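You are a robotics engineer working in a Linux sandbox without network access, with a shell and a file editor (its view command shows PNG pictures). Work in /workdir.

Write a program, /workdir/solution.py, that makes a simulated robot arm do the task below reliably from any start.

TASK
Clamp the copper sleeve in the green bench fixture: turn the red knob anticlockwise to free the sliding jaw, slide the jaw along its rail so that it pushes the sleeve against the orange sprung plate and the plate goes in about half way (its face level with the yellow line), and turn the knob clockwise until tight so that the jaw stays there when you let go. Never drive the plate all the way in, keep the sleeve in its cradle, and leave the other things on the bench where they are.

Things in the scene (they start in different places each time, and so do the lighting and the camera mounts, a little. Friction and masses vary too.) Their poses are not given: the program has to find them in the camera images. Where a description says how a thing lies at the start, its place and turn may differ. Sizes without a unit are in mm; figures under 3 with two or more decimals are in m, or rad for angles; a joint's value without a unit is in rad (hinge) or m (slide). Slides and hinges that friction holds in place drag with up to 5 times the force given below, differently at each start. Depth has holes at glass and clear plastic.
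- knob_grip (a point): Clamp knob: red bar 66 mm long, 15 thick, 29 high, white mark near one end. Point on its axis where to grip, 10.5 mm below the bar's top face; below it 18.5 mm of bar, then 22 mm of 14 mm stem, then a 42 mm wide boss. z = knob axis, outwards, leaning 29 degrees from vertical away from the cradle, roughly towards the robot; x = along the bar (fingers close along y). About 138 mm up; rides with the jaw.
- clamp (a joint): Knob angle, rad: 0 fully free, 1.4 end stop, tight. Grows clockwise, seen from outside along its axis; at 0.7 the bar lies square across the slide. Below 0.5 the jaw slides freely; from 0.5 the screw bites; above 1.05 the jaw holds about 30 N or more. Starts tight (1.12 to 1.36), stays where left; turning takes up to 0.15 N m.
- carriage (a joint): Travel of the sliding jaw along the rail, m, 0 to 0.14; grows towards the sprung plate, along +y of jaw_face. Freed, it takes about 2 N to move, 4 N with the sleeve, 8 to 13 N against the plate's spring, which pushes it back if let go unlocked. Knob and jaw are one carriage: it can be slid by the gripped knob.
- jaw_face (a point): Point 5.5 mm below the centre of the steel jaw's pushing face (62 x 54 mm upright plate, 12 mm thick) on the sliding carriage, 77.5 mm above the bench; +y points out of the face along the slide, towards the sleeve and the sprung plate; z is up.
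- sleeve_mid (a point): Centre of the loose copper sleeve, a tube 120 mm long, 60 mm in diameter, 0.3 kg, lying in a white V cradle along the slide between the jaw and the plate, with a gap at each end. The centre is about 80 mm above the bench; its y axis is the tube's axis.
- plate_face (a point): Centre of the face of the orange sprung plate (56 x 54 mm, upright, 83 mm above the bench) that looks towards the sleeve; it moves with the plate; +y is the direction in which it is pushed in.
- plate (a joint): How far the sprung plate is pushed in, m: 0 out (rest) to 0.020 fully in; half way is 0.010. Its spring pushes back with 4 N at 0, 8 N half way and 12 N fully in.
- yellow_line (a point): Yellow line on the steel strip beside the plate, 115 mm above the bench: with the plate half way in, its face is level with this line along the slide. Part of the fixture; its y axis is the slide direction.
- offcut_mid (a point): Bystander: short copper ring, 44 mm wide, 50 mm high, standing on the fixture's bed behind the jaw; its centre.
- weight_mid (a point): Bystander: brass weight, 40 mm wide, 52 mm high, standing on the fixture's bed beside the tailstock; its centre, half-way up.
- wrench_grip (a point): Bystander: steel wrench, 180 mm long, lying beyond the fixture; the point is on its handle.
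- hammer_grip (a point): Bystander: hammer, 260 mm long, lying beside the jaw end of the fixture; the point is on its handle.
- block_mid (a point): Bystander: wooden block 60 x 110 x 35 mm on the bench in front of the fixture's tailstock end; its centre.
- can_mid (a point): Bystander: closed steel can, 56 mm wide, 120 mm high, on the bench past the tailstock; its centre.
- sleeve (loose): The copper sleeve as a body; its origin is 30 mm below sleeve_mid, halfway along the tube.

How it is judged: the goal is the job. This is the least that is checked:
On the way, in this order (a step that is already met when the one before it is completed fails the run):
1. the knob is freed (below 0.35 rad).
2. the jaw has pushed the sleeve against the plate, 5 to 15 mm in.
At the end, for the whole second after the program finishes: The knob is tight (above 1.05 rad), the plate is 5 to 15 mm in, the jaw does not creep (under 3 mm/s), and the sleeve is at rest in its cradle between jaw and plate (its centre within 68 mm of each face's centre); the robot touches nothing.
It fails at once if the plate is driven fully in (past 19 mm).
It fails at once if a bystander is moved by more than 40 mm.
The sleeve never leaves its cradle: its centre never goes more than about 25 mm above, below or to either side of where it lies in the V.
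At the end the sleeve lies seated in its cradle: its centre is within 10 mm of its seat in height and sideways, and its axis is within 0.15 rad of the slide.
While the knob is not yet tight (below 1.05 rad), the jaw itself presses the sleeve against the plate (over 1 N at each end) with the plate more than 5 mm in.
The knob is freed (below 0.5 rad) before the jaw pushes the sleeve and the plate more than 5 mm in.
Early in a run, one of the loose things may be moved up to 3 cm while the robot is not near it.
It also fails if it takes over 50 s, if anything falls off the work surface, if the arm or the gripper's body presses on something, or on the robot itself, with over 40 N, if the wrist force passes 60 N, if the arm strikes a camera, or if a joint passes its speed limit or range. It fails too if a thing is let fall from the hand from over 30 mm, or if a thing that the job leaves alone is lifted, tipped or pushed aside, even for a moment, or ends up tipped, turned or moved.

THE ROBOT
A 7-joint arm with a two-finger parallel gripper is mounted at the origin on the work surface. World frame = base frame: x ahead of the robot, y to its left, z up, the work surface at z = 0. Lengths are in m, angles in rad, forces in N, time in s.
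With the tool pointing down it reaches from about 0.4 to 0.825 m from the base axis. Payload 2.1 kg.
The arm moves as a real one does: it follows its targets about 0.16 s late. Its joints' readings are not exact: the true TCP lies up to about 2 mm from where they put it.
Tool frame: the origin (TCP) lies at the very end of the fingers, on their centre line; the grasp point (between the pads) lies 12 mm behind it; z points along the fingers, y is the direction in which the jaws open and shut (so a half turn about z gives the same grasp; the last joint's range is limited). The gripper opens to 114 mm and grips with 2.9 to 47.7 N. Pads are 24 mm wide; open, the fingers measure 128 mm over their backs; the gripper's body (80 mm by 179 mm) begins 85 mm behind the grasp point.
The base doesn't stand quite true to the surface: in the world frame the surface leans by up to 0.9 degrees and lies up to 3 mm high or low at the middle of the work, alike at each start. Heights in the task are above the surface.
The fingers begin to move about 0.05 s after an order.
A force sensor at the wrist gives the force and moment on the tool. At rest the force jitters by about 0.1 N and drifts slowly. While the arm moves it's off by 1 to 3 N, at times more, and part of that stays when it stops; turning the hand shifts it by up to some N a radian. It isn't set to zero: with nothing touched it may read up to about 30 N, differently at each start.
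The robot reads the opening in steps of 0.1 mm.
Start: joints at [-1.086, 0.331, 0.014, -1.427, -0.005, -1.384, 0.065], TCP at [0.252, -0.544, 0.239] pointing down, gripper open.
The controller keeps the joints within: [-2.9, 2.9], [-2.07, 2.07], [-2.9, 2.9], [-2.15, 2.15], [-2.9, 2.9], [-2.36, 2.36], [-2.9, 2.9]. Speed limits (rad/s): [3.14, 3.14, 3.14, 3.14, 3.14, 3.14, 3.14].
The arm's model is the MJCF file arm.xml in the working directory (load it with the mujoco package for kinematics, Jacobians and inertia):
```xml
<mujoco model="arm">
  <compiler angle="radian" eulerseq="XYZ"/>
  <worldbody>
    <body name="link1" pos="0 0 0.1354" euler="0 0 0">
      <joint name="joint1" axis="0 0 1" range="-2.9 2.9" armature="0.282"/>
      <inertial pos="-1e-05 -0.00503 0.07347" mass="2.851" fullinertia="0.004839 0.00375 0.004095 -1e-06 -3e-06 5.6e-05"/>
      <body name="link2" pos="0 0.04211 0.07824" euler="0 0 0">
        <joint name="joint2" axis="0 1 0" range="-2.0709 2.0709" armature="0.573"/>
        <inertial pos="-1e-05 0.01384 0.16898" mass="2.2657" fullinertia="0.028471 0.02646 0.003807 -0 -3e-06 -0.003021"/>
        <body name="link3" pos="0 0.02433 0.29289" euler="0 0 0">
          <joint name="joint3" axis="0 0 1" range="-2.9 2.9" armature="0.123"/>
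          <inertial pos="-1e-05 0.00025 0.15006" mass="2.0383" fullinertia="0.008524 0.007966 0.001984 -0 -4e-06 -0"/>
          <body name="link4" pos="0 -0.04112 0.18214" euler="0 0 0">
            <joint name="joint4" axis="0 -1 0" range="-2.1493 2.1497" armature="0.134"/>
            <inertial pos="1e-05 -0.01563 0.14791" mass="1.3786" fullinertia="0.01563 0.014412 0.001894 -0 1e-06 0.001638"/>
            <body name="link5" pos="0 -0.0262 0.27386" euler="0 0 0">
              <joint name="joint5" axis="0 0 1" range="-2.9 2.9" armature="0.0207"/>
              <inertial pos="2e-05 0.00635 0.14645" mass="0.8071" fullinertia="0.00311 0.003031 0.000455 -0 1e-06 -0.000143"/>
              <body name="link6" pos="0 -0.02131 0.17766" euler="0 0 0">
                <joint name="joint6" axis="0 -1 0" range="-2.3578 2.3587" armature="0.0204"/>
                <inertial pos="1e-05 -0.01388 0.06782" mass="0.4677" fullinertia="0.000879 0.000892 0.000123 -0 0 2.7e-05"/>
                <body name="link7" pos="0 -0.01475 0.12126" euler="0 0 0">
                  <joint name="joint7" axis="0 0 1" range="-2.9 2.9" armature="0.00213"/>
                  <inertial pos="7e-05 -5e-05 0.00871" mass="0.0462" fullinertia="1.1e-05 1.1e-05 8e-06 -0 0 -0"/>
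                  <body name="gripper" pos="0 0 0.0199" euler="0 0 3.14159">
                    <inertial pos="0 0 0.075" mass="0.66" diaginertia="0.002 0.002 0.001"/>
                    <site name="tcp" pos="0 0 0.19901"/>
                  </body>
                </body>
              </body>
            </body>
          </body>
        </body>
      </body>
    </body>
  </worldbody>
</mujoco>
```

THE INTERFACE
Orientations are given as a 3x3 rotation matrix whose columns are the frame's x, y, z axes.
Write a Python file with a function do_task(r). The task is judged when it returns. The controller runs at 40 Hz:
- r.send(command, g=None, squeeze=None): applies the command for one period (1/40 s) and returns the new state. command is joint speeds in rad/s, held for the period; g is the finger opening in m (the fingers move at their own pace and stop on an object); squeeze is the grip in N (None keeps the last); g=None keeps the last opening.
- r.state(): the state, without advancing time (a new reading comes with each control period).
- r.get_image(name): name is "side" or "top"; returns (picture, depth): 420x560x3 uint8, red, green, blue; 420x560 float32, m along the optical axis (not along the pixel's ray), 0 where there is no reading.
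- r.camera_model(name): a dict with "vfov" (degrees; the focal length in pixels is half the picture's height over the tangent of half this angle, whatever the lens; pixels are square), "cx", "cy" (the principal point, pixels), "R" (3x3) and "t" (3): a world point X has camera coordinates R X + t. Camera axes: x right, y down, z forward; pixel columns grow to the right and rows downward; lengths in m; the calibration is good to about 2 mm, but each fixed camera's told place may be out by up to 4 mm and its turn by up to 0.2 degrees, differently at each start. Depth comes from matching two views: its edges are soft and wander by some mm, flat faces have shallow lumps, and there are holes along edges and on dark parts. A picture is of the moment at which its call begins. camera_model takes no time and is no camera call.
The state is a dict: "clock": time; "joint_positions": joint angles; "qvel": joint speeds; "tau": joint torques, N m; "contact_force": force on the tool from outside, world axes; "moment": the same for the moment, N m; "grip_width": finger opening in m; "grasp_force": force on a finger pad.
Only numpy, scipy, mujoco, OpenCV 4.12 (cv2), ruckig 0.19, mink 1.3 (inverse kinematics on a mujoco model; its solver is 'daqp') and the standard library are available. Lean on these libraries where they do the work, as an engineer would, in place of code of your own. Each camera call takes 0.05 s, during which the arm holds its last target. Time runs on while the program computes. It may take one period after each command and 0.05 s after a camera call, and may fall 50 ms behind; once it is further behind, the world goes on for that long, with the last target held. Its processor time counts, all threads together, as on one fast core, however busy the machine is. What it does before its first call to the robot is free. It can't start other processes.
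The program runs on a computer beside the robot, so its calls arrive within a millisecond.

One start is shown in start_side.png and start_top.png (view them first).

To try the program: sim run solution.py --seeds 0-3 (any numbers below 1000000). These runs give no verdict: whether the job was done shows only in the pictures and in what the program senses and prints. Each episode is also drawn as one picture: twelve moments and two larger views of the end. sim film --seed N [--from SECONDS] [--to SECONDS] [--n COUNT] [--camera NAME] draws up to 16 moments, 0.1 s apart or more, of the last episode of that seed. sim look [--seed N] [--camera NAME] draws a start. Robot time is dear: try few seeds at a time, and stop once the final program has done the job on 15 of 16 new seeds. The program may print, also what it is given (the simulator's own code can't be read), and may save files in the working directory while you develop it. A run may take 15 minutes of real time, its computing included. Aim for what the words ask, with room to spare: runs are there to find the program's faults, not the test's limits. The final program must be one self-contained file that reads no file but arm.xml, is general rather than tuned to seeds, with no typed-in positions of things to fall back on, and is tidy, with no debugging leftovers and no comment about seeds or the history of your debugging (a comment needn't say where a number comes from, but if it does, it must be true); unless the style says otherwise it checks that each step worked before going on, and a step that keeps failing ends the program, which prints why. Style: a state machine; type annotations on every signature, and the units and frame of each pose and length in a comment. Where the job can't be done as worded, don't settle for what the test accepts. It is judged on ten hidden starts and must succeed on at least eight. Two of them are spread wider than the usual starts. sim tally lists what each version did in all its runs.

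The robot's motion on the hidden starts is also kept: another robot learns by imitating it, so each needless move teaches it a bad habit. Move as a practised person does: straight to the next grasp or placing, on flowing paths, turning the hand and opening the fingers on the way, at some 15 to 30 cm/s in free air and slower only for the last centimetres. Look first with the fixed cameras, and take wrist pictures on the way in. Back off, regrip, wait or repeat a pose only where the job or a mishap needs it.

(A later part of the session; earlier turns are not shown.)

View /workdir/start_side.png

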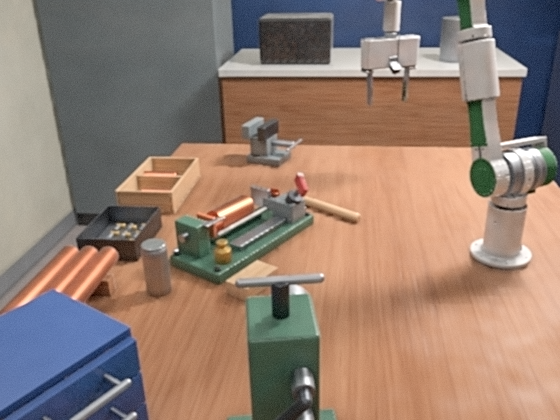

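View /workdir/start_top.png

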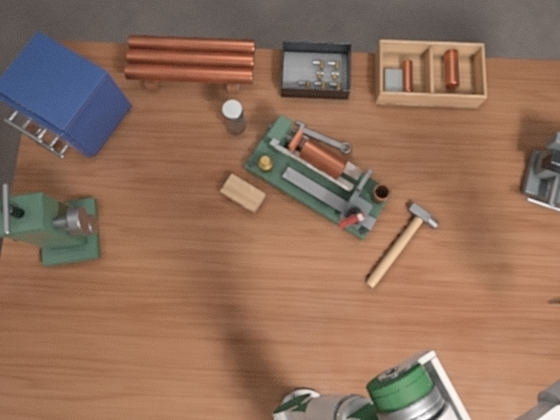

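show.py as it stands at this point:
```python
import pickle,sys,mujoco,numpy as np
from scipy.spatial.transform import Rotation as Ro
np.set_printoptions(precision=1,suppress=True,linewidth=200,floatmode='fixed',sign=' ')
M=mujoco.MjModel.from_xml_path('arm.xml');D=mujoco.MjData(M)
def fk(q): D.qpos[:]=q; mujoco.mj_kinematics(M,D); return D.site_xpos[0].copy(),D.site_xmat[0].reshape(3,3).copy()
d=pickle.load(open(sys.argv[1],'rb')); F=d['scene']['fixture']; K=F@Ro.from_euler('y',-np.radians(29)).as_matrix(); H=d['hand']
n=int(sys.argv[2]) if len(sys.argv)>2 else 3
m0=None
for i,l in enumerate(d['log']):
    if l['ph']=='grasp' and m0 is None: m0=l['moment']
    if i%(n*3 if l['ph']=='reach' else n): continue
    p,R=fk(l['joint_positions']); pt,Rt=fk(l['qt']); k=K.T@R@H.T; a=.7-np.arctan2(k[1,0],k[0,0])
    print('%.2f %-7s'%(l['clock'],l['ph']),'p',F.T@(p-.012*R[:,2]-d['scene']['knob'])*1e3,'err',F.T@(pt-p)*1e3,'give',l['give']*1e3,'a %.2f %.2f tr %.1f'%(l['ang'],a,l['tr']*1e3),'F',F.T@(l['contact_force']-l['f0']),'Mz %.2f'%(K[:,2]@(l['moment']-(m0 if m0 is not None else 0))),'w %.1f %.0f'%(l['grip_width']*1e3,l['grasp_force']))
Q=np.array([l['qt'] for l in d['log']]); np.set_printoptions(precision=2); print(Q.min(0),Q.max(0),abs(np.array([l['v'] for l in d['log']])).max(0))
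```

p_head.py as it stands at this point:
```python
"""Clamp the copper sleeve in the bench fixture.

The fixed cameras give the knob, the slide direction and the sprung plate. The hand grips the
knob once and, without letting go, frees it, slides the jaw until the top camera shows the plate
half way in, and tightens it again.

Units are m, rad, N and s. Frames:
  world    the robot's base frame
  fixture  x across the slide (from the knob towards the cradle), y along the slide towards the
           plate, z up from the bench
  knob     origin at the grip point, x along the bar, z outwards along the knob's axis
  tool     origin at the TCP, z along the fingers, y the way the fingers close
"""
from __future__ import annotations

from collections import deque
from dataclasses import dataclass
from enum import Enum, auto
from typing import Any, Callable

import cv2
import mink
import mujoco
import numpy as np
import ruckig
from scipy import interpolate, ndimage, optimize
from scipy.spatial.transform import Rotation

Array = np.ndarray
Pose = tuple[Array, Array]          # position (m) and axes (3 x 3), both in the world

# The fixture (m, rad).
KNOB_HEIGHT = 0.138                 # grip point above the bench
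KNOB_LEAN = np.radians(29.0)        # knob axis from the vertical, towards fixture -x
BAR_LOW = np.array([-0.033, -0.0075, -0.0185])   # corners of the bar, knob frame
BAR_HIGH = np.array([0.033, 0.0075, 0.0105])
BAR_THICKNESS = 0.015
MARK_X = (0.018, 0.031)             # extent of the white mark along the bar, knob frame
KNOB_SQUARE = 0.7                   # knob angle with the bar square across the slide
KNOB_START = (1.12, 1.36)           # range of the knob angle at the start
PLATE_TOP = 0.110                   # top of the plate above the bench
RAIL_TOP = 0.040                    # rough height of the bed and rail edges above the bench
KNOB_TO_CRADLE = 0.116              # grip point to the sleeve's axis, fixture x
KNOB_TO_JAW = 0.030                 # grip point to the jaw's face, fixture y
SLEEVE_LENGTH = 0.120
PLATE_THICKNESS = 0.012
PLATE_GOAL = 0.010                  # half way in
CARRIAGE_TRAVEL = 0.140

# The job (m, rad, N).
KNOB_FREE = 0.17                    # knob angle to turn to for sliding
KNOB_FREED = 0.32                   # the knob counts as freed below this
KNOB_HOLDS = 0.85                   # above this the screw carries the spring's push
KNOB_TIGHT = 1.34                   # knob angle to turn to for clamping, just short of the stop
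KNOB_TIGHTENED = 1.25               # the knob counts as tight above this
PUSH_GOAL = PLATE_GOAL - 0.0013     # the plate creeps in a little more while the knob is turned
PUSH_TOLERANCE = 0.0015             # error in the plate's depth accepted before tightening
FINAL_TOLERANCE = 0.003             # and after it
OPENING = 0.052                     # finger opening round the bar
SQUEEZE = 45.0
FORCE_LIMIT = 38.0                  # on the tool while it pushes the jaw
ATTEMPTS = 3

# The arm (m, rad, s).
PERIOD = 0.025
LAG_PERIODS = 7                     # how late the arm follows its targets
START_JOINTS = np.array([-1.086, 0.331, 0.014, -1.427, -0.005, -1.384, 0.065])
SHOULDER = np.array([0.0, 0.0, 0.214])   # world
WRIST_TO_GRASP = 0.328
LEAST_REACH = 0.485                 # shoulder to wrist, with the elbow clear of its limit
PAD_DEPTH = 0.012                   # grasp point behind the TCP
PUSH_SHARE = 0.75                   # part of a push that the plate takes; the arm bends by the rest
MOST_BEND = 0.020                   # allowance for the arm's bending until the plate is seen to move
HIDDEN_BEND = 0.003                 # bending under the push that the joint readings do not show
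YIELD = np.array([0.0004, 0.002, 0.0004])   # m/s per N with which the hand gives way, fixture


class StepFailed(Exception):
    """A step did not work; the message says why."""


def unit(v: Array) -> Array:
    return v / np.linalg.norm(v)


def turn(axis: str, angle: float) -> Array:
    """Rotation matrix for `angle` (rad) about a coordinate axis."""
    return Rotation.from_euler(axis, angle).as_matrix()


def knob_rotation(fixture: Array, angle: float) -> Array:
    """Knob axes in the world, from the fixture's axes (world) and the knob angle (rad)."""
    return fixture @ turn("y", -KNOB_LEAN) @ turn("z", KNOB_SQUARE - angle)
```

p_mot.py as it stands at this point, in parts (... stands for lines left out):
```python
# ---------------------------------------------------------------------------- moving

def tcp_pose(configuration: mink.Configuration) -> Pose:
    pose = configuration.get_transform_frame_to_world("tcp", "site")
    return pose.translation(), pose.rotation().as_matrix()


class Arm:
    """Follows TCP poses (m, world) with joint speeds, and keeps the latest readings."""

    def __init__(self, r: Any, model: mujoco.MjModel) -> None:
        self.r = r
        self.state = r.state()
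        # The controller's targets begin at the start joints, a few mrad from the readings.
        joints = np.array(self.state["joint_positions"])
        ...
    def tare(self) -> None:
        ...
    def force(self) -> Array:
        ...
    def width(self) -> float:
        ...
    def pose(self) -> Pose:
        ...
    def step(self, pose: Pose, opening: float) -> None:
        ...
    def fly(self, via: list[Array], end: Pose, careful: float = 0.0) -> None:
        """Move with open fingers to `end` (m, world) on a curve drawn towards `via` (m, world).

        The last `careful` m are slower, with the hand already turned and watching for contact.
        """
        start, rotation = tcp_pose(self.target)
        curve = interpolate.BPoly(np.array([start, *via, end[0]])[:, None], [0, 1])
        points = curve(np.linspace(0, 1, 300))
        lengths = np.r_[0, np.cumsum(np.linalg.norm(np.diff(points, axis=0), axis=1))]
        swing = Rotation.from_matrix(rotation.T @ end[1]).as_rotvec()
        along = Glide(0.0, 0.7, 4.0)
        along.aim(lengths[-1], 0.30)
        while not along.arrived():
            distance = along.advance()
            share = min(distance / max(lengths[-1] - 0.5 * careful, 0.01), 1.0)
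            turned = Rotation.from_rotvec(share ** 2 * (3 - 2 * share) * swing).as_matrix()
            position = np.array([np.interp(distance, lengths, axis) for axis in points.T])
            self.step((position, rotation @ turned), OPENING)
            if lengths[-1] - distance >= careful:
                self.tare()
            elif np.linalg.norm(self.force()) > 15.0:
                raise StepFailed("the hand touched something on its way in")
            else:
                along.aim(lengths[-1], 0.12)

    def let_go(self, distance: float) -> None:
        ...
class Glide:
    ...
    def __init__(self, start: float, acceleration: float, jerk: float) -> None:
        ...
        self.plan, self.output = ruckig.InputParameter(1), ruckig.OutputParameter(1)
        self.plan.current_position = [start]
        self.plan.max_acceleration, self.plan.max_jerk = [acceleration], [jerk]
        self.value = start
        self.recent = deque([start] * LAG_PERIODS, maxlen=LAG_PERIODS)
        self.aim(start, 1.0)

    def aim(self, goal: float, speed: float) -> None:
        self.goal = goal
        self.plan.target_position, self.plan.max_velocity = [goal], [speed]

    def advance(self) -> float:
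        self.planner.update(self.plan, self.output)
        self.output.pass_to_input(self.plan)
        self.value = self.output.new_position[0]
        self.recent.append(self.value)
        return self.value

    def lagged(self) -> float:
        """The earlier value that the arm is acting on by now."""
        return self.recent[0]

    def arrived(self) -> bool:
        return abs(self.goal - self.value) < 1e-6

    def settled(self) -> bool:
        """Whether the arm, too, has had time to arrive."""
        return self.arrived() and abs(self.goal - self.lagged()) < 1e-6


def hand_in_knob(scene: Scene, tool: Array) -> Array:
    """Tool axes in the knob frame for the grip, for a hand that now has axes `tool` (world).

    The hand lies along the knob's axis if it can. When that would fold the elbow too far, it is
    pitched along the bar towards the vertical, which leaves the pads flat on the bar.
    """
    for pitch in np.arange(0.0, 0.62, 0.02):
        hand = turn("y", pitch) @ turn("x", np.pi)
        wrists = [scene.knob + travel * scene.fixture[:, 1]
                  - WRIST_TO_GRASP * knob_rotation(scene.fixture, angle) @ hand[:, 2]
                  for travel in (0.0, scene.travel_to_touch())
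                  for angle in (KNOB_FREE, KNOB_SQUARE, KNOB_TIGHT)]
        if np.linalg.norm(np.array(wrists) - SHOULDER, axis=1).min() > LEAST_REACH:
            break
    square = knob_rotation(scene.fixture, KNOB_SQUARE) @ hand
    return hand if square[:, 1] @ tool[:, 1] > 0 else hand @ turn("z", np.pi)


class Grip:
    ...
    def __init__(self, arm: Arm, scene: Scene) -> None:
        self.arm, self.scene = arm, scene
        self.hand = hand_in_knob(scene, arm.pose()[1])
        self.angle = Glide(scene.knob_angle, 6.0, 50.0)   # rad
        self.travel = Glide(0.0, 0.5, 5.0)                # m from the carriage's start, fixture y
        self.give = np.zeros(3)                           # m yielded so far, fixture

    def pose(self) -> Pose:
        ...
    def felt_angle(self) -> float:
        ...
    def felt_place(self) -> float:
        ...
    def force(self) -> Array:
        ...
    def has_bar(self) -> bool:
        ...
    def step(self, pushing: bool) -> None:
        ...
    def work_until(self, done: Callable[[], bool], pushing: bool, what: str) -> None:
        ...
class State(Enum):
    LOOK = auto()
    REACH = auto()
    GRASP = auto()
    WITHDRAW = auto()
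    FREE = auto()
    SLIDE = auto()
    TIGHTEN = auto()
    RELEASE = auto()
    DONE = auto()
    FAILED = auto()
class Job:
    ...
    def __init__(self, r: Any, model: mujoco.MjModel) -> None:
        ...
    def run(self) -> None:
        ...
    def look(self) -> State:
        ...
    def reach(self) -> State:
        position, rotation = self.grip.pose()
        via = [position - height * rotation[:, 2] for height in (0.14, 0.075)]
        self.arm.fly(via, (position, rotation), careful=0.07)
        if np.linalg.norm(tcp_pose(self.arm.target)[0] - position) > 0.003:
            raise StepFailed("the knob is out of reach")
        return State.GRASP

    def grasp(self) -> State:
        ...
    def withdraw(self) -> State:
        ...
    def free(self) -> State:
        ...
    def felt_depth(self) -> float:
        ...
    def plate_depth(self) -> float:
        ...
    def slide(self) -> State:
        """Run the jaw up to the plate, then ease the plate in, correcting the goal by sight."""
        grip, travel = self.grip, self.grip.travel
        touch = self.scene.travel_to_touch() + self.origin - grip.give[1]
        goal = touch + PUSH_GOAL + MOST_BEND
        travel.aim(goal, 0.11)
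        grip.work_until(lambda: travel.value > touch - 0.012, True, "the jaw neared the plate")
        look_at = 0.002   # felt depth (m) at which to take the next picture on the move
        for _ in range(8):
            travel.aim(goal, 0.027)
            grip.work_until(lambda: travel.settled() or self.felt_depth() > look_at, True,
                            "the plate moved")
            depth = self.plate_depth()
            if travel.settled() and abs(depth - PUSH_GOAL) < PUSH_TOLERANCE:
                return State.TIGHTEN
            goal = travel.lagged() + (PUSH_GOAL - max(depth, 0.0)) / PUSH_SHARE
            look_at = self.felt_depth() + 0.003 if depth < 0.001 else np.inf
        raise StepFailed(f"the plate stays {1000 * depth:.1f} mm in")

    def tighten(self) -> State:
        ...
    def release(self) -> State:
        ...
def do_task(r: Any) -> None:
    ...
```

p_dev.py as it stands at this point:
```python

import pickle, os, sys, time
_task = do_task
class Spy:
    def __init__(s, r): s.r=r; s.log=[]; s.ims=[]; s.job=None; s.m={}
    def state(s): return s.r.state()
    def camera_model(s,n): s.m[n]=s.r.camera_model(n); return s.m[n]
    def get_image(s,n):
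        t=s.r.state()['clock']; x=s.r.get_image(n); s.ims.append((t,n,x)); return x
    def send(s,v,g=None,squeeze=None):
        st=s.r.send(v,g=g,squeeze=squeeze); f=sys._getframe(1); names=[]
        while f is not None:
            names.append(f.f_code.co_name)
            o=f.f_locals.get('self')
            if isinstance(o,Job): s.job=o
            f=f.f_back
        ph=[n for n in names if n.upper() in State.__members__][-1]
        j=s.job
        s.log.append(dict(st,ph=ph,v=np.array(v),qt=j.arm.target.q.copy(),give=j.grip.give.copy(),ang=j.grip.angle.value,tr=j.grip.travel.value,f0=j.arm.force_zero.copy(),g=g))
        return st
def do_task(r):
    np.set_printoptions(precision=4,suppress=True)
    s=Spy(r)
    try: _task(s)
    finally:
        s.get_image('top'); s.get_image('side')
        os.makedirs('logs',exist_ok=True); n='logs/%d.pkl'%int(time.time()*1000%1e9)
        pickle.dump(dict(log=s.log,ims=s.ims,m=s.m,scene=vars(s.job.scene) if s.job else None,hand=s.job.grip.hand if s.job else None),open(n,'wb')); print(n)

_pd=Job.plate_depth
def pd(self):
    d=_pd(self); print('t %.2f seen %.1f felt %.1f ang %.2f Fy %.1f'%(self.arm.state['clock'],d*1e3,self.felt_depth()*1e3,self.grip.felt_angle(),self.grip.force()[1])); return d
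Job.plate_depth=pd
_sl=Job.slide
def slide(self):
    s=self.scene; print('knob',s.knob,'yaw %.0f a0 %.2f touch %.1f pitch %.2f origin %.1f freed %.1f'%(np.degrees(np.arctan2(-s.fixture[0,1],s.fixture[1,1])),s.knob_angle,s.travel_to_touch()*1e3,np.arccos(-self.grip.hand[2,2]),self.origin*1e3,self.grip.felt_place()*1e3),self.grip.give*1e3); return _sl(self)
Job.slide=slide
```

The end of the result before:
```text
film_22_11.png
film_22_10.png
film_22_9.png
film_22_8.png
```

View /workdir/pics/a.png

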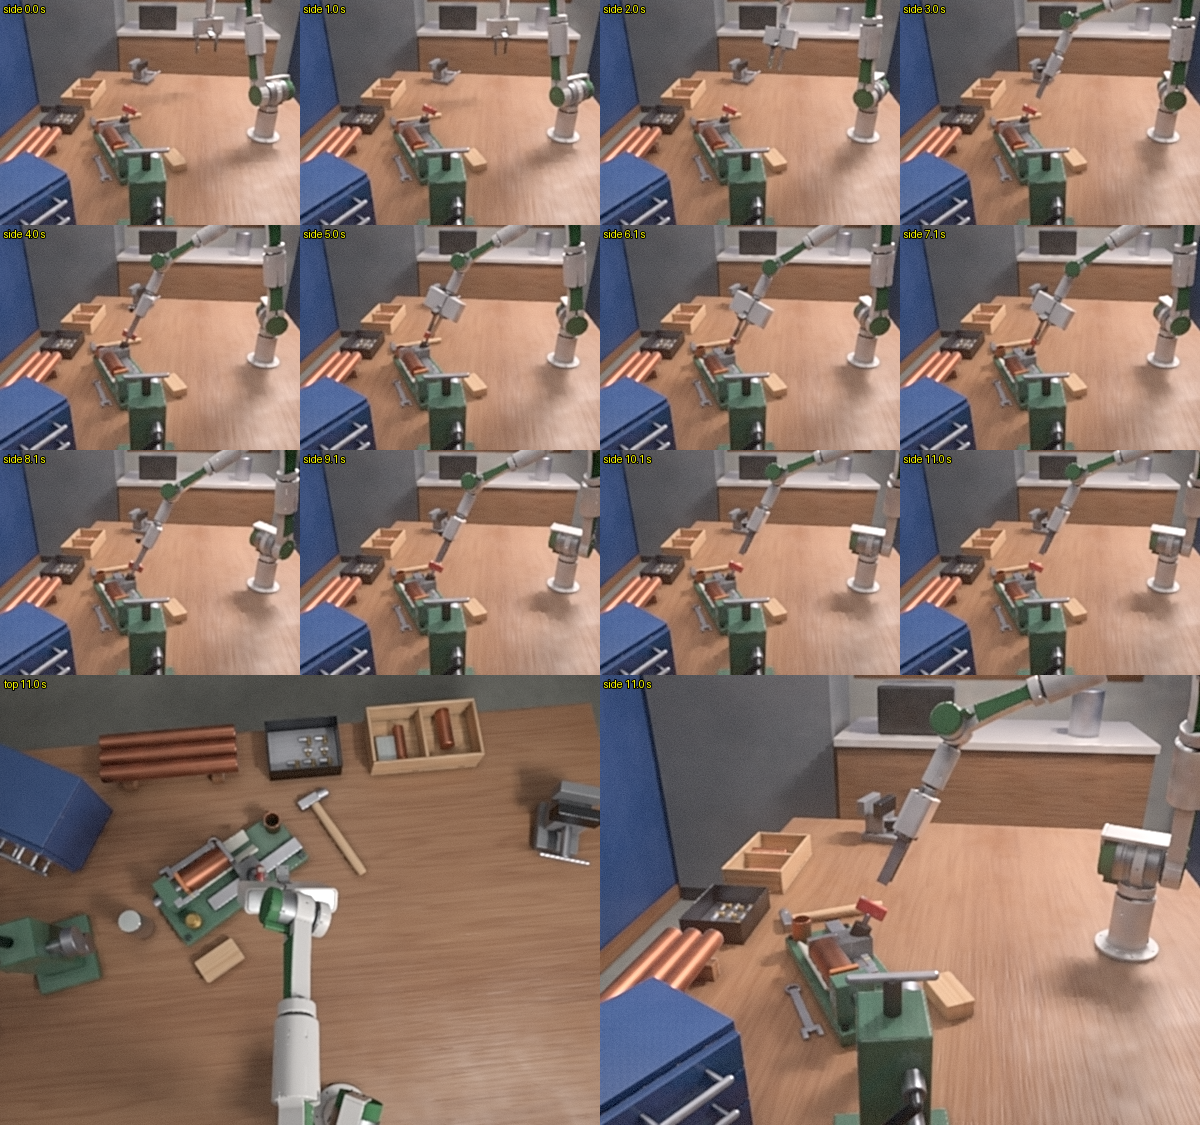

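```bash
cd /workdir; cat > sub.py <<'E'
def sub(f,*pairs):
    s=open(f).read()
    for a,b in pairs:
        assert a in s,a
        s=s.replace(a,b)
    open(f,'w').write(s)
E
python - <<'E'
from sub import sub
sub('p_head.py',("PLATE_GOAL - 0.0013 ","PLATE_GOAL - 0.001  "),("PUSH_SHARE = 0.75 ","PUSH_SHARE = 0.7  "))
sub('p_mot.py',
('''def hand_in_knob(scene: Scene, tool: Array) -> Array:
    """Tool axes in the knob frame for the grip, for a hand that now has axes `tool` (world).
''','''def hand_in_knob(scene: Scene, now: Pose) -> Array:
    """Tool axes in the knob frame for the grip, for a TCP that is at `now` (m, world).
'''),
('''    return hand if square[:, 1] @ tool[:, 1] > 0 else hand @ turn("z", np.pi)''',
'''    # Of the two equal grips, take the one that faces as the hand does once the base has swung.
    swing = np.arctan2(scene.knob[1], scene.knob[0]) - np.arctan2(now[0][1], now[0][0])
    return hand if square[:, 1] @ turn("z", swing) @ now[1][:, 1] > 0 else hand @ turn("z", np.pi)'''),
("arm.pose()[1])\n        self.angle","arm.pose())\n        self.angle"),
('''    def aim(self, goal: float, speed: float) -> None:
        self.goal = goal
        self.plan.target_position, self.plan.max_velocity = [goal], [speed]
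''','''    def aim(self, goal: float, speed: float, passing_speed: float = 0.0) -> None:
        """Head for `goal` at up to `speed`, to stop there or go through at `passing_speed`."""
        self.goal = goal
        self.plan.target_position, self.plan.max_velocity = [goal], [speed]
        self.plan.target_velocity = [passing_speed]
'''),
('''        along.aim(lengths[-1], 0.30)
        while not along.arrived():
''','''        careful_from = lengths[-1] - careful
        along.aim(careful_from, 0.30, 0.13 if careful else 0.0)
        while along.value < lengths[-1] - 1e-6:
'''),
("            if lengths[-1] - distance >= careful:","            if distance < careful_from or not careful:"),
("along.aim(lengths[-1], 0.12)","along.aim(lengths[-1], 0.13)"),
("lengths[-1] - 0.5 * careful, 0.01","careful_from, 0.01"),
("careful=0.07","careful=0.045"),
('''        travel.aim(goal, 0.11)
        grip.work_until(lambda: travel.value > touch - 0.012, True, "the jaw neared the plate")
''','''        near = touch + 0.005   # the hand trails its target, so the plate is not met yet
        if travel.value < near - 0.005:
            travel.aim(near, 0.12, EASE_SPEED)
            grip.work_until(lambda: travel.value >= near, True, "the jaw neared the plate")
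'''),
("travel.aim(goal, 0.027)","travel.aim(goal, EASE_SPEED)"),
('''    def arrived(self) -> bool:
        return abs(self.goal - self.value) < 1e-6

''',''),
('''        """Whether the arm, too, has had time to arrive."""
        return self.arrived() and abs(self.goal - self.lagged()) < 1e-6''','''        """Whether the goal is reached and the arm has had time to follow."""
        return max(abs(self.goal - self.value), abs(self.goal - self.lagged())) < 1e-6'''))
sub('p_head.py',("SQUEEZE =","EASE_SPEED = 0.027                  # m/s, while pushing the plate in\nSQUEEZE ="))
E
cat p_head.py p_vis.py p_mot.py > solution.py
cat > kin.py <<'E'
from solution import *
import solution, itertools
np.set_printoptions(precision=2,suppress=True,linewidth=200)
M=mujoco.MjModel.from_xml_path('arm.xml')
class R:
    def __init__(s): s.q=START_JOINTS.copy(); s.Q=[]; s.V=[]; s.w=.015
    def state(s): return dict(joint_positions=s.q.copy(),contact_force=np.zeros(3),grip_width=s.w,grasp_force=45)
    def send(s,v,g=None,squeeze=None): s.q+=v*PERIOD; s.Q.append(s.q.copy()); s.V.append(v); s.w=max(g,.015); return s.state()
for x,y,yaw in itertools.product((.42,.5,.6,.72),(-.22,.15),(-45,0,50)):
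    r=R(); j=Job(r,M); k=np.array([x,y,.138]); j.scene=Scene(turn('z',np.radians(yaw)),k,k,1.3,.26); j.grip=Grip(j.arm,j.scene)
    j.plate_depth=lambda: max(j.felt_depth(),0)
    E=[]; st=j.grip.step
    def step(pushing): st(pushing); E.append(np.linalg.norm(j.grip.pose()[0]-j.arm.pose()[0]))
    j.grip.step=step
    try: j.reach(); j.grasp(); j.free(); j.slide(); j.tighten(); j.arm.let_go(.07); res='ok'
    except StepFailed as e: res=str(e)
    Q=np.array(r.Q); print(x,y,yaw,res,'pitch %.2f'%np.arccos(-j.grip.hand[2,2]),'q3 %.2f q4 %.2f q5 %.2f q6 %.2f q7 %.2f vmax %.2f err %.1f'%(abs(Q[:,2]).max(),Q[:,3].min(),abs(Q[:,4]).max(),Q[:,5].max(),abs(Q[:,6]).max(),abs(np.array(r.V)).max(),max(E or [0])*1e3))
E
python kin.py
```

```text
0.42 -0.22 -45 ok pitch 0.50 q3 0.01 q4 -2.00 q5 0.31 q6 -0.86 q7 0.85 vmax 0.74 err 0.1
0.42 -0.22 0 ok pitch 0.58 q3 0.01 q4 -2.07 q5 0.34 q6 -0.98 q7 0.48 vmax 0.83 err 0.1
0.42 -0.22 50 the plate is 16.7 mm in with the knob tight pitch 0.60 q3 1.84 q4 -2.12 q5 1.23 q6 -0.76 q7 2.69 vmax 2.40 err 9.8
0.42 0.15 -45 ok pitch 0.60 q3 0.41 q4 -2.12 q5 0.25 q6 -0.71 q7 1.66 vmax 1.34 err 0.1
0.42 0.15 0 ok pitch 0.60 q3 0.01 q4 -2.01 q5 0.39 q6 -0.93 q7 0.78 vmax 0.79 err 0.1
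0.42 0.15 50 ok pitch 0.60 q3 0.09 q4 -2.12 q5 0.35 q6 -0.98 q7 0.49 vmax 0.83 err 0.1
0.5 -0.22 -45 ok pitch 0.20 q3 0.01 q4 -2.04 q5 0.39 q6 -0.65 q7 1.41 vmax 1.17 err 0.0
0.5 -0.22 0 ok pitch 0.30 q3 0.01 q4 -2.05 q5 0.33 q6 -0.75 q7 0.72 vmax 0.75 err 0.0
0.5 -0.22 50 ok pitch 0.60 q3 0.66 q4 -2.12 q5 0.23 q6 -0.77 q7 1.45 vmax 1.91 err 0.1
0.5 0.15 -45 ok pitch 0.00 q3 0.33 q4 -2.12 q5 0.63 q6 -0.96 q7 2.43 vmax 2.40 err 0.0
0.5 0.15 0 ok pitch 0.30 q3 0.01 q4 -2.02 q5 0.33 q6 -0.72 q7 1.11 vmax 0.90 err 0.0
0.5 0.15 50 ok pitch 0.48 q3 0.01 q4 -2.06 q5 0.33 q6 -0.87 q7 0.71 vmax 0.76 err 0.1
0.6 -0.22 -45 ok pitch 0.00 q3 0.01 q4 -1.95 q5 0.56 q6 -0.60 q7 1.81 vmax 1.40 err 0.0
0.6 -0.22 0 ok pitch 0.00 q3 0.01 q4 -1.99 q5 0.35 q6 -0.48 q7 1.16 vmax 1.40 err 0.0
0.6 -0.22 50 ok pitch 0.00 q3 0.01 q4 -1.87 q5 0.59 q6 -1.02 q7 2.24 vmax 1.40 err 0.0
0.6 0.15 -45 ok pitch 0.00 q3 0.01 q4 -2.04 q5 0.62 q6 -0.95 q7 2.30 vmax 1.40 err 0.0
0.6 0.15 0 ok pitch 0.00 q3 0.01 q4 -2.09 q5 0.51 q6 -0.50 q7 1.61 vmax 1.40 err 0.0
0.6 0.15 50 ok pitch 0.04 q3 0.01 q4 -2.03 q5 0.49 q6 -0.61 q7 1.54 vmax 1.37 err 0.0
0.72 -0.22 -45 ok pitch 0.00 q3 0.01 q4 -1.74 q5 0.49 q6 -0.69 q7 1.72 vmax 1.40 err 0.0
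0.72 -0.22 0 ok pitch 0.00 q3 0.01 q4 -1.72 q5 0.26 q6 -0.55 q7 1.01 vmax 1.40 err 0.0
0.72 -0.22 50 ok pitch 0.00 q3 0.01 q4 -1.60 q5 0.57 q6 -1.03 q7 2.10 vmax 1.40 err 0.0
0.72 0.15 -45 ok pitch 0.00 q3 0.01 q4 -1.90 q5 0.58 q6 -1.00 q7 2.14 vmax 1.40 err 0.0
0.72 0.15 0 ok pitch 0.00 q3 0.01 q4 -1.91 q5 0.39 q6 -0.56 q7 1.40 vmax 1.40 err 0.0
0.72 0.15 50 ok pitch 0.00 q3 0.01 q4 -1.76 q5 0.49 q6 -0.69 q7 1.58 vmax 1.40 err 0.0
```

```bash
cd /workdir; python - <<'E'
from sub import sub
sub('p_mot.py',('''        curve = interpolate.BPoly(np.array([start, *via, end[0]])[:, None], [0, 1])
        points = curve(np.linspace(0, 1, 300))
''','''        points = arc(np.array([start, *via, end[0]]))
'''),
('''class Arm:
''','''def arc(corners: Array) -> Array:
    """Points along the Bezier curve of `corners` (all m, world), bent round the robot's base."""
    x, y, z = corners.T
    curve = interpolate.BPoly(np.c_[np.hypot(x, y), np.arctan2(y, x), z][:, None], [0, 1])
    radius, bearing, height = curve(np.linspace(0, 1, 300)).T
    return np.c_[radius * np.cos(bearing), radius * np.sin(bearing), height]


class Arm:
'''))
E
cat p_head.py p_vis.py p_mot.py > solution.py; python kin.py | awk '$NF>0.5 || $(NF-2)>1.5 || /-2.1/'; rm logs/*; cat p_head.py p_vis.py p_mot.py p_dev.py > dev.py; sim run dev.py --seeds 5-8 | grep -v drawn; python show.py $(ls -t logs/*|head -1) 2 | cut -c1-150 | head -75
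```

```text
0.42 -0.22 50 the plate is 16.7 mm in with the knob tight pitch 0.60 q3 1.84 q4 -2.12 q5 1.23 q6 -0.76 q7 2.69 vmax 2.40 err 9.8
0.42 0.15 -45 ok pitch 0.60 q3 0.41 q4 -2.12 q5 0.25 q6 -0.71 q7 1.66 vmax 1.63 err 0.1
0.42 0.15 50 ok pitch 0.60 q3 0.09 q4 -2.12 q5 0.35 q6 -0.98 q7 0.49 vmax 0.83 err 0.1
0.5 -0.22 50 ok pitch 0.60 q3 0.66 q4 -2.12 q5 0.23 q6 -0.77 q7 1.45 vmax 1.91 err 0.1
seed 5: ran (10.6 s, 0.25 s of it while the program computed)
  peaks (forces smoothed over 0.04 s; joint_speed as a share of its limit): {'wrist_N': 14.24, 'joint_speed': 0.28}
  printed:
    knob [ 0.5117 -0.0663  0.1368] yaw 3 a0 1.17 touch 95.1 pitch 0.30 origin -2.6 freed -3.0 [-0.1154 -0.0693  0.9429]
    t 5.97 seen 3.3 felt 2.4 ang 0.16 Fy -10.6
    t 6.39 seen 8.6 felt 7.6 ang 0.16 Fy -12.3
    t 7.79 seen 9.4 felt 9.2 ang 1.32 Fy 0.9
    Clamped, with the plate 9.5 mm in.
    logs/218417607.pkl
seed 6: ran (10.53 s, 0.41 s of it while the program computed)
  peaks (forces smoothed over 0.04 s; joint_speed as a share of its limit): {'wrist_N': 15.73, 'joint_speed': 0.29}
  printed:
    knob [ 0.5334 -0.1019  0.1378] yaw 9 a0 1.24 touch 57.0 pitch 0.26 origin -1.1 freed -1.4 [-0.1152 -0.0396  0.9337]
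    t 5.88 seen 2.1 felt 2.2 ang 0.16 Fy -11.2
    t 6.38 seen 8.3 felt 9.0 ang 0.16 Fy -13.2
    t 7.78 seen 10.0 felt 11.0 ang 1.32 Fy 1.2
    Clamped, with the plate 10.3 mm in.
    logs/218418664.pkl
seed 7: ran (10.71 s, 0.13 s of it while the program computed)
  peaks (forces smoothed over 0.04 s; joint_speed as a share of its limit): {'wrist_N': 16.55, 'joint_speed': 0.29}
  printed:
    knob [ 0.5119 -0.1132  0.1367] yaw -5 a0 1.33 touch 85.6 pitch 0.26 origin -1.7 freed -0.2 [-0.1649  0.0053  1.2713]
    t 6.03 seen 0.7 felt 2.1 ang 0.16 Fy -10.9
    t 6.26 seen 3.7 felt 5.2 ang 0.17 Fy -11.4
    t 6.66 seen 8.5 felt 9.9 ang 0.17 Fy -13.0
    t 8.06 seen 10.2 felt 9.1 ang 1.33 Fy 0.5
    Clamped, with the plate 10.3 mm in.
    logs/218420035.pkl
seed 8: ran (11.27 s, 0.15 s of it while the program computed)
  peaks (forces smoothed over 0.04 s; joint_speed as a share of its limit): {'wrist_N': 16.33, 'joint_speed': 0.44}
  printed:
    knob [0.6049 0.0747 0.1409] yaw 32 a0 1.19 touch 61.3 pitch 0.00 origin 0.0 freed 0.8 [-0.0238  0.3924  0.3827]
    t 6.38 seen -0.6 felt 2.5 ang 0.18 Fy -5.1
    t 6.72 seen 2.7 felt 5.9 ang 0.18 Fy -10.5
    t 7.22 seen 8.7 felt 11.6 ang 0.18 Fy -12.4
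    t 8.62 seen 8.5 felt 9.7 ang 1.32 Fy 2.5
    Clamped, with the plate 8.5 mm in.
    logs/218419985.pkl
4 run
0.26 reach   p [-215.1 -448.6  118.9] err [-2.8 -3.6  2.1] give [ 0.0  0.0  0.0] a 1.33 1.68 tr 0.0 F [-0.2  0.2 -0.3] Mz 0.02 w 113.5 0
0.41 reach   p [-215.3 -448.6  118.9] err [-0.0 -1.1  2.1] give [ 0.0  0.0  0.0] a 1.33 1.68 tr 0.0 F [ 0.2  0.0  0.0] Mz 0.01 w 102.1 0
0.56 reach   p [-215.2 -448.2  120.0] err [ 12.3  10.1   1.4] give [ 0.0  0.0  0.0] a 1.33 1.69 tr 0.0 F [-0.3 -0.0 -0.4] Mz 0.02 w 82.2 0
0.71 reach   p [-204.6 -439.0  122.5] err [24.6 24.4 -0.6] give [ 0.0  0.0  0.0] a 1.33 1.68 tr 0.0 F [ 0.9  0.2  0.8] Mz 0.02 w 62.1 0
0.86 reach   p [-178.0 -413.7  122.7] err [26.3 32.0 -0.2] give [ 0.0  0.0  0.0] a 1.33 1.67 tr 0.0 F [ 0.4  0.2 -0.1] Mz 0.01 w 52.5 0
1.01 reach   p [-148.9 -380.3  123.2] err [23.7 34.7 -0.7] give [ 0.0  0.0  0.0] a 1.33 1.64 tr 0.0 F [-0.4 -1.2  0.1] Mz 0.01 w 52.0 0
1.16 reach   p [-122.4 -343.9  123.3] err [20.8 36.3 -1.4] give [ 0.0  0.0  0.0] a 1.33 1.61 tr 0.0 F [ 0.7 -0.1 -0.6] Mz 0.01 w 52.0 0
1.31 reach   p [-100.9 -304.2  122.7] err [19.8 36.2 -2.1] give [ 0.0  0.0  0.0] a 1.33 1.58 tr 0.0 F [-1.8  0.4  0.2] Mz -0.04 w 52.0 0
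1.46 reach   p [ -80.6 -264.8  121.4] err [16.8 37.8 -3.1] give [ 0.0  0.0  0.0] a 1.33 1.53 tr 0.0 F [ 0.5  1.2  0.5] Mz -0.00 w 52.0 0
1.61 reach   p [ -63.6 -223.8  119.2] err [14.0 38.9 -4.5] give [ 0.0  0.0  0.0] a 1.33 1.48 tr 0.0 F [-0.4  0.9 -0.6] Mz -0.01 w 52.0 0
1.76 reach   p [ -49.6 -181.7  115.5] err [11.2 39.7 -6.5] give [ 0.0  0.0  0.0] a 1.33 1.44 tr 0.0 F [ 1.1 -0.3 -0.9] Mz -0.01 w 52.0 0
1.91 reach   p [ -38.7 -138.9  109.8] err [ 8.6 39.9 -9.7] give [ 0.0  0.0  0.0] a 1.33 1.39 tr 0.0 F [ 1.0  0.0 -0.2] Mz -0.02 w 52.0 0
2.06 reach   p [-30.5 -96.1 100.8] err [  6.7  38.6 -15.2] give [ 0.0  0.0  0.0] a 1.33 1.36 tr 0.0 F [-0.5  0.6 -0.2] Mz -0.01 w 52.0 0
2.21 reach   p [-24.1 -55.5  86.2] err [  5.9  28.5 -21.1] give [ 0.0  0.0  0.0] a 1.33 1.33 tr 0.0 F [-0.5  0.9  0.4] Mz -0.03 w 52.0 0
2.36 reach   p [-19.0 -25.8  67.7] err [  5.6  12.8 -21.5] give [ 0.0  0.0  0.0] a 1.33 1.32 tr 0.0 F [ 0.4 -0.1  0.7] Mz -0.02 w 52.0 0
2.51 reach   p [-14.1 -10.2  50.0] err [  5.6   4.2 -21.3] give [ 0.0  0.0  0.0] a 1.33 1.31 tr 0.0 F [-0.6 -0.5  0.4] Mz -0.02 w 52.0 0
2.66 reach   p [-9.0 -2.2 32.3] err [  5.7   0.3 -21.3] give [ 0.0  0.0  0.0] a 1.33 1.31 tr 0.0 F [-1.4 -0.8  0.8] Mz -0.03 w 52.0 0
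2.81 reach   p [-3.7  0.5 14.2] err [  3.4  -0.7 -13.2] give [ 0.0  0.0  0.0] a 1.33 1.32 tr 0.0 F [-0.8 -1.0 -0.3] Mz -0.02 w 52.0 0
2.96 grasp   p [-1.1  0.8  3.4] err [ 1.1 -0.9 -3.4] give [ 0.0  0.0  0.0] a 1.33 1.32 tr 0.0 F [ 0.5  0.1 -0.2] Mz 0.00 w 52.0 0
3.01 grasp   p [-0.7  0.7  2.0] err [ 0.7 -0.7 -2.0] give [ 0.0  0.0  0.0] a 1.33 1.32 tr 0.0 F [ 0.4 -0.3 -0.3] Mz 0.00 w 51.0 0
3.06 grasp   p [-0.4  0.5  1.3] err [ 0.4 -0.5 -1.3] give [ 0.0  0.0  0.0] a 1.33 1.32 tr 0.0 F [ 0.1 -0.2  0.0] Mz 0.01 w 46.5 0
3.11 grasp   p [-0.2  0.3  0.9] err [ 0.2 -0.3 -0.9] give [ 0.0  0.0  0.0] a 1.33 1.32 tr 0.0 F [ 0.2 -0.1  0.4] Mz 0.01 w 40.6 0
3.16 grasp   p [-0.1  0.2  0.7] err [ 0.1 -0.2 -0.7] give [ 0.0  0.0  0.0] a 1.33 1.33 tr 0.0 F [-0.3  0.1 -0.1] Mz -0.00 w 34.1 0
3.21 grasp   p [-0.0  0.1  0.5] err [ 0.0 -0.1 -0.5] give [ 0.0  0.0  0.0] a 1.33 1.33 tr 0.0 F [ 0.2  0.1  0.0] Mz 0.02 w 27.5 0
3.26 grasp   p [-0.0  0.0  0.4] err [-0.0 -0.0 -0.4] give [ 0.0  0.0  0.0] a 1.33 1.33 tr 0.0 F [ 0.0 -0.0 -0.1] Mz 0.01 w 20.8 0
3.31 grasp   p [-0.6 -1.7  0.1] err [ 0.7  1.7 -0.0] give [ 0.0  0.0  0.0] a 1.33 1.33 tr 0.0 F [ 0.2  1.0 -0.6] Mz 0.07 w 14.9 45
3.36 free    p [-0.6 -1.7  0.0] err [ 0.7  1.7 -0.0] give [ 0.0  0.0  0.0] a 1.32 1.33 tr 0.0 F [-0.4  0.7  0.9] Mz 0.02 w 14.9 45
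3.41 free    p [-0.6 -1.7  0.0] err [ 0.6  1.7 -0.0] give [ 0.0  0.0  0.0] a 1.32 1.33 tr 0.0 F [-0.8 -0.4  1.1] Mz 0.09 w 14.9 45
3.46 free    p [-0.6 -1.7  0.0] err [ 0.6  1.7 -0.0] give [ 0.0  0.0  0.0] a 1.30 1.33 tr 0.0 F [-0.3  0.5  0.4] Mz 0.06 w 14.9 45
3.51 free    p [-0.6 -1.7  0.0] err [ 0.6  1.6 -0.1] give [ 0.0  0.0  0.0] a 1.26 1.33 tr 0.0 F [-0.8 -0.2  1.5] Mz 0.01 w 14.9 45
3.56 free    p [-0.6 -1.7  0.0] err [ 0.5  1.5 -0.1] give [ 0.0  0.0  0.0] a 1.21 1.32 tr 0.0 F [-1.1  1.2  2.7] Mz -0.10 w 14.9 45
3.61 free    p [-0.7 -1.7 -0.0] err [ 0.5  1.3 -0.0] give [ 0.0  0.0  0.0] a 1.15 1.30 tr 0.0 F [-0.2  1.1  3.9] Mz -0.21 w 14.9 45
3.66 free    p [-0.6 -1.6 -0.0] err [ 0.4  1.2  0.0] give [ 0.0  0.0  0.1] a 1.08 1.26 tr 0.0 F [-0.4  0.2  4.6] Mz -0.14 w 14.9 45
3.71 free    p [-0.6 -1.6  0.0] err [ 0.4  1.0  0.0] give [ 0.0  0.0  0.1] a 1.01 1.21 tr 0.0 F [ 0.9  0.0  4.3] Mz -0.17 w 14.9 45
3.76 free    p [-0.6 -1.5  0.0] err [ 0.4  0.9  0.1] give [ 0.0  0.0  0.2] a 0.94 1.16 tr 0.0 F [-0.1 -0.1  4.6] Mz -0.15 w 14.9 45
3.81 free    p [-0.5 -1.4  0.1] err [ 0.4  0.8  0.1] give [ 0.0  0.0  0.3] a 0.87 1.09 tr 0.0 F [ 0.1  0.0  5.3] Mz -0.16 w 14.9 45
3.86 free    p [-0.5 -1.3  0.1] err [ 0.3  0.7  0.2] give [ 0.0  0.0  0.3] a 0.80 1.03 tr 0.0 F [-0.3 -0.3  6.6] Mz -0.16 w 14.9 45
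3.91 free    p [-0.4 -1.3  0.1] err [ 0.3  0.6  0.3] give [ 0.0  0.0  0.4] a 0.73 0.96 tr 0.0 F [-1.4 -0.7  8.3] Mz -0.16 w 14.9 45
3.96 free    p [-0.3 -1.2  0.1] err [ 0.3  0.5  0.4] give [-0.0  0.0  0.6] a 0.66 0.89 tr 0.0 F [-1.8 -0.4  6.3] Mz -0.15 w 14.9 45
4.01 free    p [-0.3 -1.1  0.2] err [ 0.3  0.4  0.5] give [-0.0  0.0  0.7] a 0.59 0.82 tr 0.0 F [-2.4  0.7  6.0] Mz -0.15 w 14.9 45
4.06 free    p [-0.2 -1.0  0.2] err [ 0.3  0.3  0.6] give [-0.0  0.0  0.8] a 0.52 0.75 tr 0.0 F [-2.2  1.4  5.6] Mz -0.15 w 14.9 45
4.11 free    p [-0.2 -0.9  0.2] err [ 0.3  0.2  0.7] give [-0.0  0.0  0.9] a 0.45 0.68 tr 0.0 F [-2.9 -0.2  5.6] Mz -0.15 w 14.9 45
4.16 free    p [-0.2 -0.8  0.2] err [ 0.3  0.1  0.8] give [-0.1  0.0  0.9] a 0.38 0.61 tr 0.0 F [-3.5 -0.7  6.3] Mz -0.14 w 14.9 45
4.21 free    p [-0.2 -0.7  0.3] err [ 0.3  0.0  0.9] give [-0.1  0.0  1.0] a 0.32 0.54 tr 0.0 F [-2.9 -0.3  5.1] Mz -0.15 w 14.9 45
4.26 free    p [-0.2 -0.5  0.3] err [ 0.2 -0.1  1.0] give [-0.1  0.0  1.1] a 0.26 0.47 tr 0.0 F [-2.6  0.5  4.9] Mz -0.13 w 14.9 45
4.31 free    p [-0.2 -0.4  0.3] err [ 0.2 -0.1  1.0] give [-0.1  0.0  1.2] a 0.22 0.40 tr 0.0 F [-2.2  0.2  5.2] Mz -0.13 w 14.9 45
4.36 free    p [-0.2 -0.3  0.3] err [ 0.2 -0.1  1.1] give [-0.2  0.0  1.2] a 0.19 0.34 tr 0.0 F [-1.8  0.9  4.2] Mz -0.10 w 14.9 45
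4.41 slide   p [-0.2 -0.1  0.3] err [ 0.2 -0.2  1.1] give [-0.2  0.0  1.3] a 0.17 0.29 tr 0.0 F [-1.6  1.0  3.5] Mz 0.04 w 14.9 45
4.46 slide   p [-0.2  0.2  0.3] err [ 0.1 -0.0  1.1] give [-0.2  0.0  1.3] a 0.17 0.25 tr 0.4 F [-1.2  1.8  3.3] Mz 0.07 w 14.9 45
4.51 slide   p [-0.2  0.4  0.3] err [ 0.1  1.0  1.1] give [-0.2  0.0  1.4] a 0.17 0.22 tr 1.6 F [-1.6  0.8  2.8] Mz -0.06 w 14.9 45
4.56 slide   p [-0.2  0.7  0.3] err [ 0.1  3.4  1.1] give [-0.2  0.0  1.4] a 0.17 0.20 tr 4.1 F [-1.4 -0.8  2.9] Mz -0.08 w 14.9 45
4.61 slide   p [-0.2  1.0  0.3] err [ 0.1  6.8  1.1] give [-0.2  0.0  1.4] a 0.17 0.19 tr 7.9 F [-0.7  0.3  0.7] Mz -0.14 w 14.9 45
4.66 slide   p [-0.2  1.3  0.4] err [  0.1  11.5   1.1] give [-0.2  0.0  1.4] a 0.17 0.18 tr 12.8 F [ 1.0 -1.7 -1.0] Mz 0.13 w 14.9 45
4.71 slide   p [-0.2  2.0  0.4] err [  0.1  16.6   1.0] give [-0.2  0.0  1.4] a 0.17 0.18 tr 18.6 F [ 2.6 -1.7 -2.8] Mz 0.15 w 14.9 45
4.76 slide   p [-0.2  3.4  0.4] err [  0.1  21.3   0.9] give [-0.1  0.0  1.4] a 0.17 0.17 tr 24.6 F [ 3.4 -4.3 -6.5] Mz 0.28 w 14.9 45
4.81 slide   p [-0.2  6.8  0.4] err [  0.1  23.9   0.8] give [-0.1  0.0  1.3] a 0.17 0.17 tr 30.6 F [ 3.5 -6.5 -5.3] Mz 0.37 w 14.9 45
4.86 slide   p [-0.2 12.0  0.4] err [  0.1  24.7   0.8] give [-0.1  0.0  1.2] a 0.17 0.17 tr 36.6 F [ 3.0 -4.7 -5.3] Mz 0.38 w 14.9 45
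4.91 slide   p [-0.1 17.6  0.4] err [  0.1  25.1   0.7] give [-0.0  0.0  1.1] a 0.17 0.17 tr 42.6 F [ 3.0 -4.4 -5.0] Mz 0.34 w 14.9 45
4.96 slide   p [-0.1 23.2  0.4] err [  0.1  25.5   0.6] give [ 0.0  0.0  1.0] a 0.17 0.17 tr 48.6 F [ 2.9 -5.2 -3.7] Mz 0.33 w 14.9 45
5.01 slide   p [-0.0 29.1  0.4] err [  0.1  25.6   0.6] give [ 0.0  0.0  1.0] a 0.17 0.17 tr 54.6 F [ 2.9 -5.5 -4.1] Mz 0.30 w 14.9 45
5.06 slide   p [  0.0  35.0   0.4] err [  0.1  25.7   0.5] give [ 0.1  0.0  0.9] a 0.17 0.17 tr 60.6 F [ 3.2 -6.8 -5.2] Mz 0.34 w 14.9 45
5.11 slide   p [  0.0  41.0   0.5] err [  0.1  25.7   0.4] give [ 0.1  0.0  0.8] a 0.17 0.17 tr 66.6 F [ 4.8 -6.0 -7.2] Mz 0.22 w 14.9 45
5.16 slide   p [  0.1  47.1   0.5] err [  0.1  25.5   0.2] give [ 0.2  0.0  0.7] a 0.17 0.17 tr 72.5 F [  4.9  -5.5 -10.1] Mz 0.17 w 14.9 45
5.21 slide   p [  0.1  53.2   0.5] err [  0.1  24.9   0.1] give [ 0.3  0.0  0.6] a 0.17 0.17 tr 78.0 F [ 5.2 -5.1 -9.4] Mz 0.25 w 14.9 45
5.26 slide   p [  0.1  59.0   0.4] err [ 0.2 23.5 -0.0] give [ 0.3  0.0  0.4] a 0.17 0.17 tr 82.4 F [ 4.8 -6.9 -5.2] Mz 0.32 w 14.9 45
5.31 slide   p [  0.2  64.5   0.4] err [ 0.2 21.2 -0.1] give [ 0.4  0.0  0.3] a 0.17 0.16 tr 85.5 F [ 3.9 -6.3 -3.8] Mz 0.36 w 14.9 45
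5.36 slide   p [  0.2  69.4   0.4] err [ 0.2 18.2 -0.1] give [ 0.4  0.0  0.3] a 0.17 0.16 tr 87.6 F [ 3.9 -5.0 -3.2] Mz 0.33 w 14.9 45
5.41 slide   p [  0.2  73.7   0.4] err [ 0.2 15.4 -0.1] give [ 0.5  0.0  0.2] a 0.17 0.16 tr 89.0 F [ 4.5 -6.3 -1.8] Mz 0.28 w 14.9 45
5.46 slide   p [  0.2  76.3   0.4] err [ 0.3 14.2 -0.2] give [ 0.5  0.0  0.2] a 0.17 0.16 tr 90.4 F [ 5.4 -6.2 -3.9] Mz 0.34 w 14.9 45
5.51 slide   p [  0.2  78.3   0.4] err [ 0.3 13.5 -0.2] give [ 0.6  0.0  0.2] a 0.17 0.16 tr 91.7 F [ 4.5 -6.2 -2.5] Mz 0.36 w 14.9 45
5.56 slide   p [  0.3  80.3   0.4] err [ 0.4 12.8 -0.2] give [ 0.7  0.0  0.2] a 0.17 0.16 tr 93.1 F [ 4.0 -5.8 -2.9] Mz 0.33 w 14.9 45
5.61 slide   p [  0.3  81.9   0.4] err [ 0.4 12.6 -0.3] give [ 0.7  0.0  0.1] a 0.17 0.16 tr 94.4 F [ 4.1 -6.0 -3.3] Mz 0.35 w 14.9 45
5.66 slide   p [  0.3  83.3   0.4] err [ 0.5 12.6 -0.3] give [ 0.8  0.0  0.1] a 0.17 0.16 tr 95.8 F [ 4.4 -6.3 -2.8] Mz 0.35 w 14.9 45
5.71 slide   p [  0.3  84.6   0.4] err [ 0.5 12.6 -0.3] give [ 0.8  0.0  0.1] a 0.17 0.16 tr 97.1 F [ 4.5 -6.3 -2.4] Mz 0.35 w 14.9 45
5.76 slide   p [  0.3  86.0   0.4] err [ 0.6 12.6 -0.3] give [ 0.9  0.0  0.1] a 0.17 0.16 tr 98.5 F [ 4.2 -6.1 -2.0] Mz 0.34 w 14.9 45
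```

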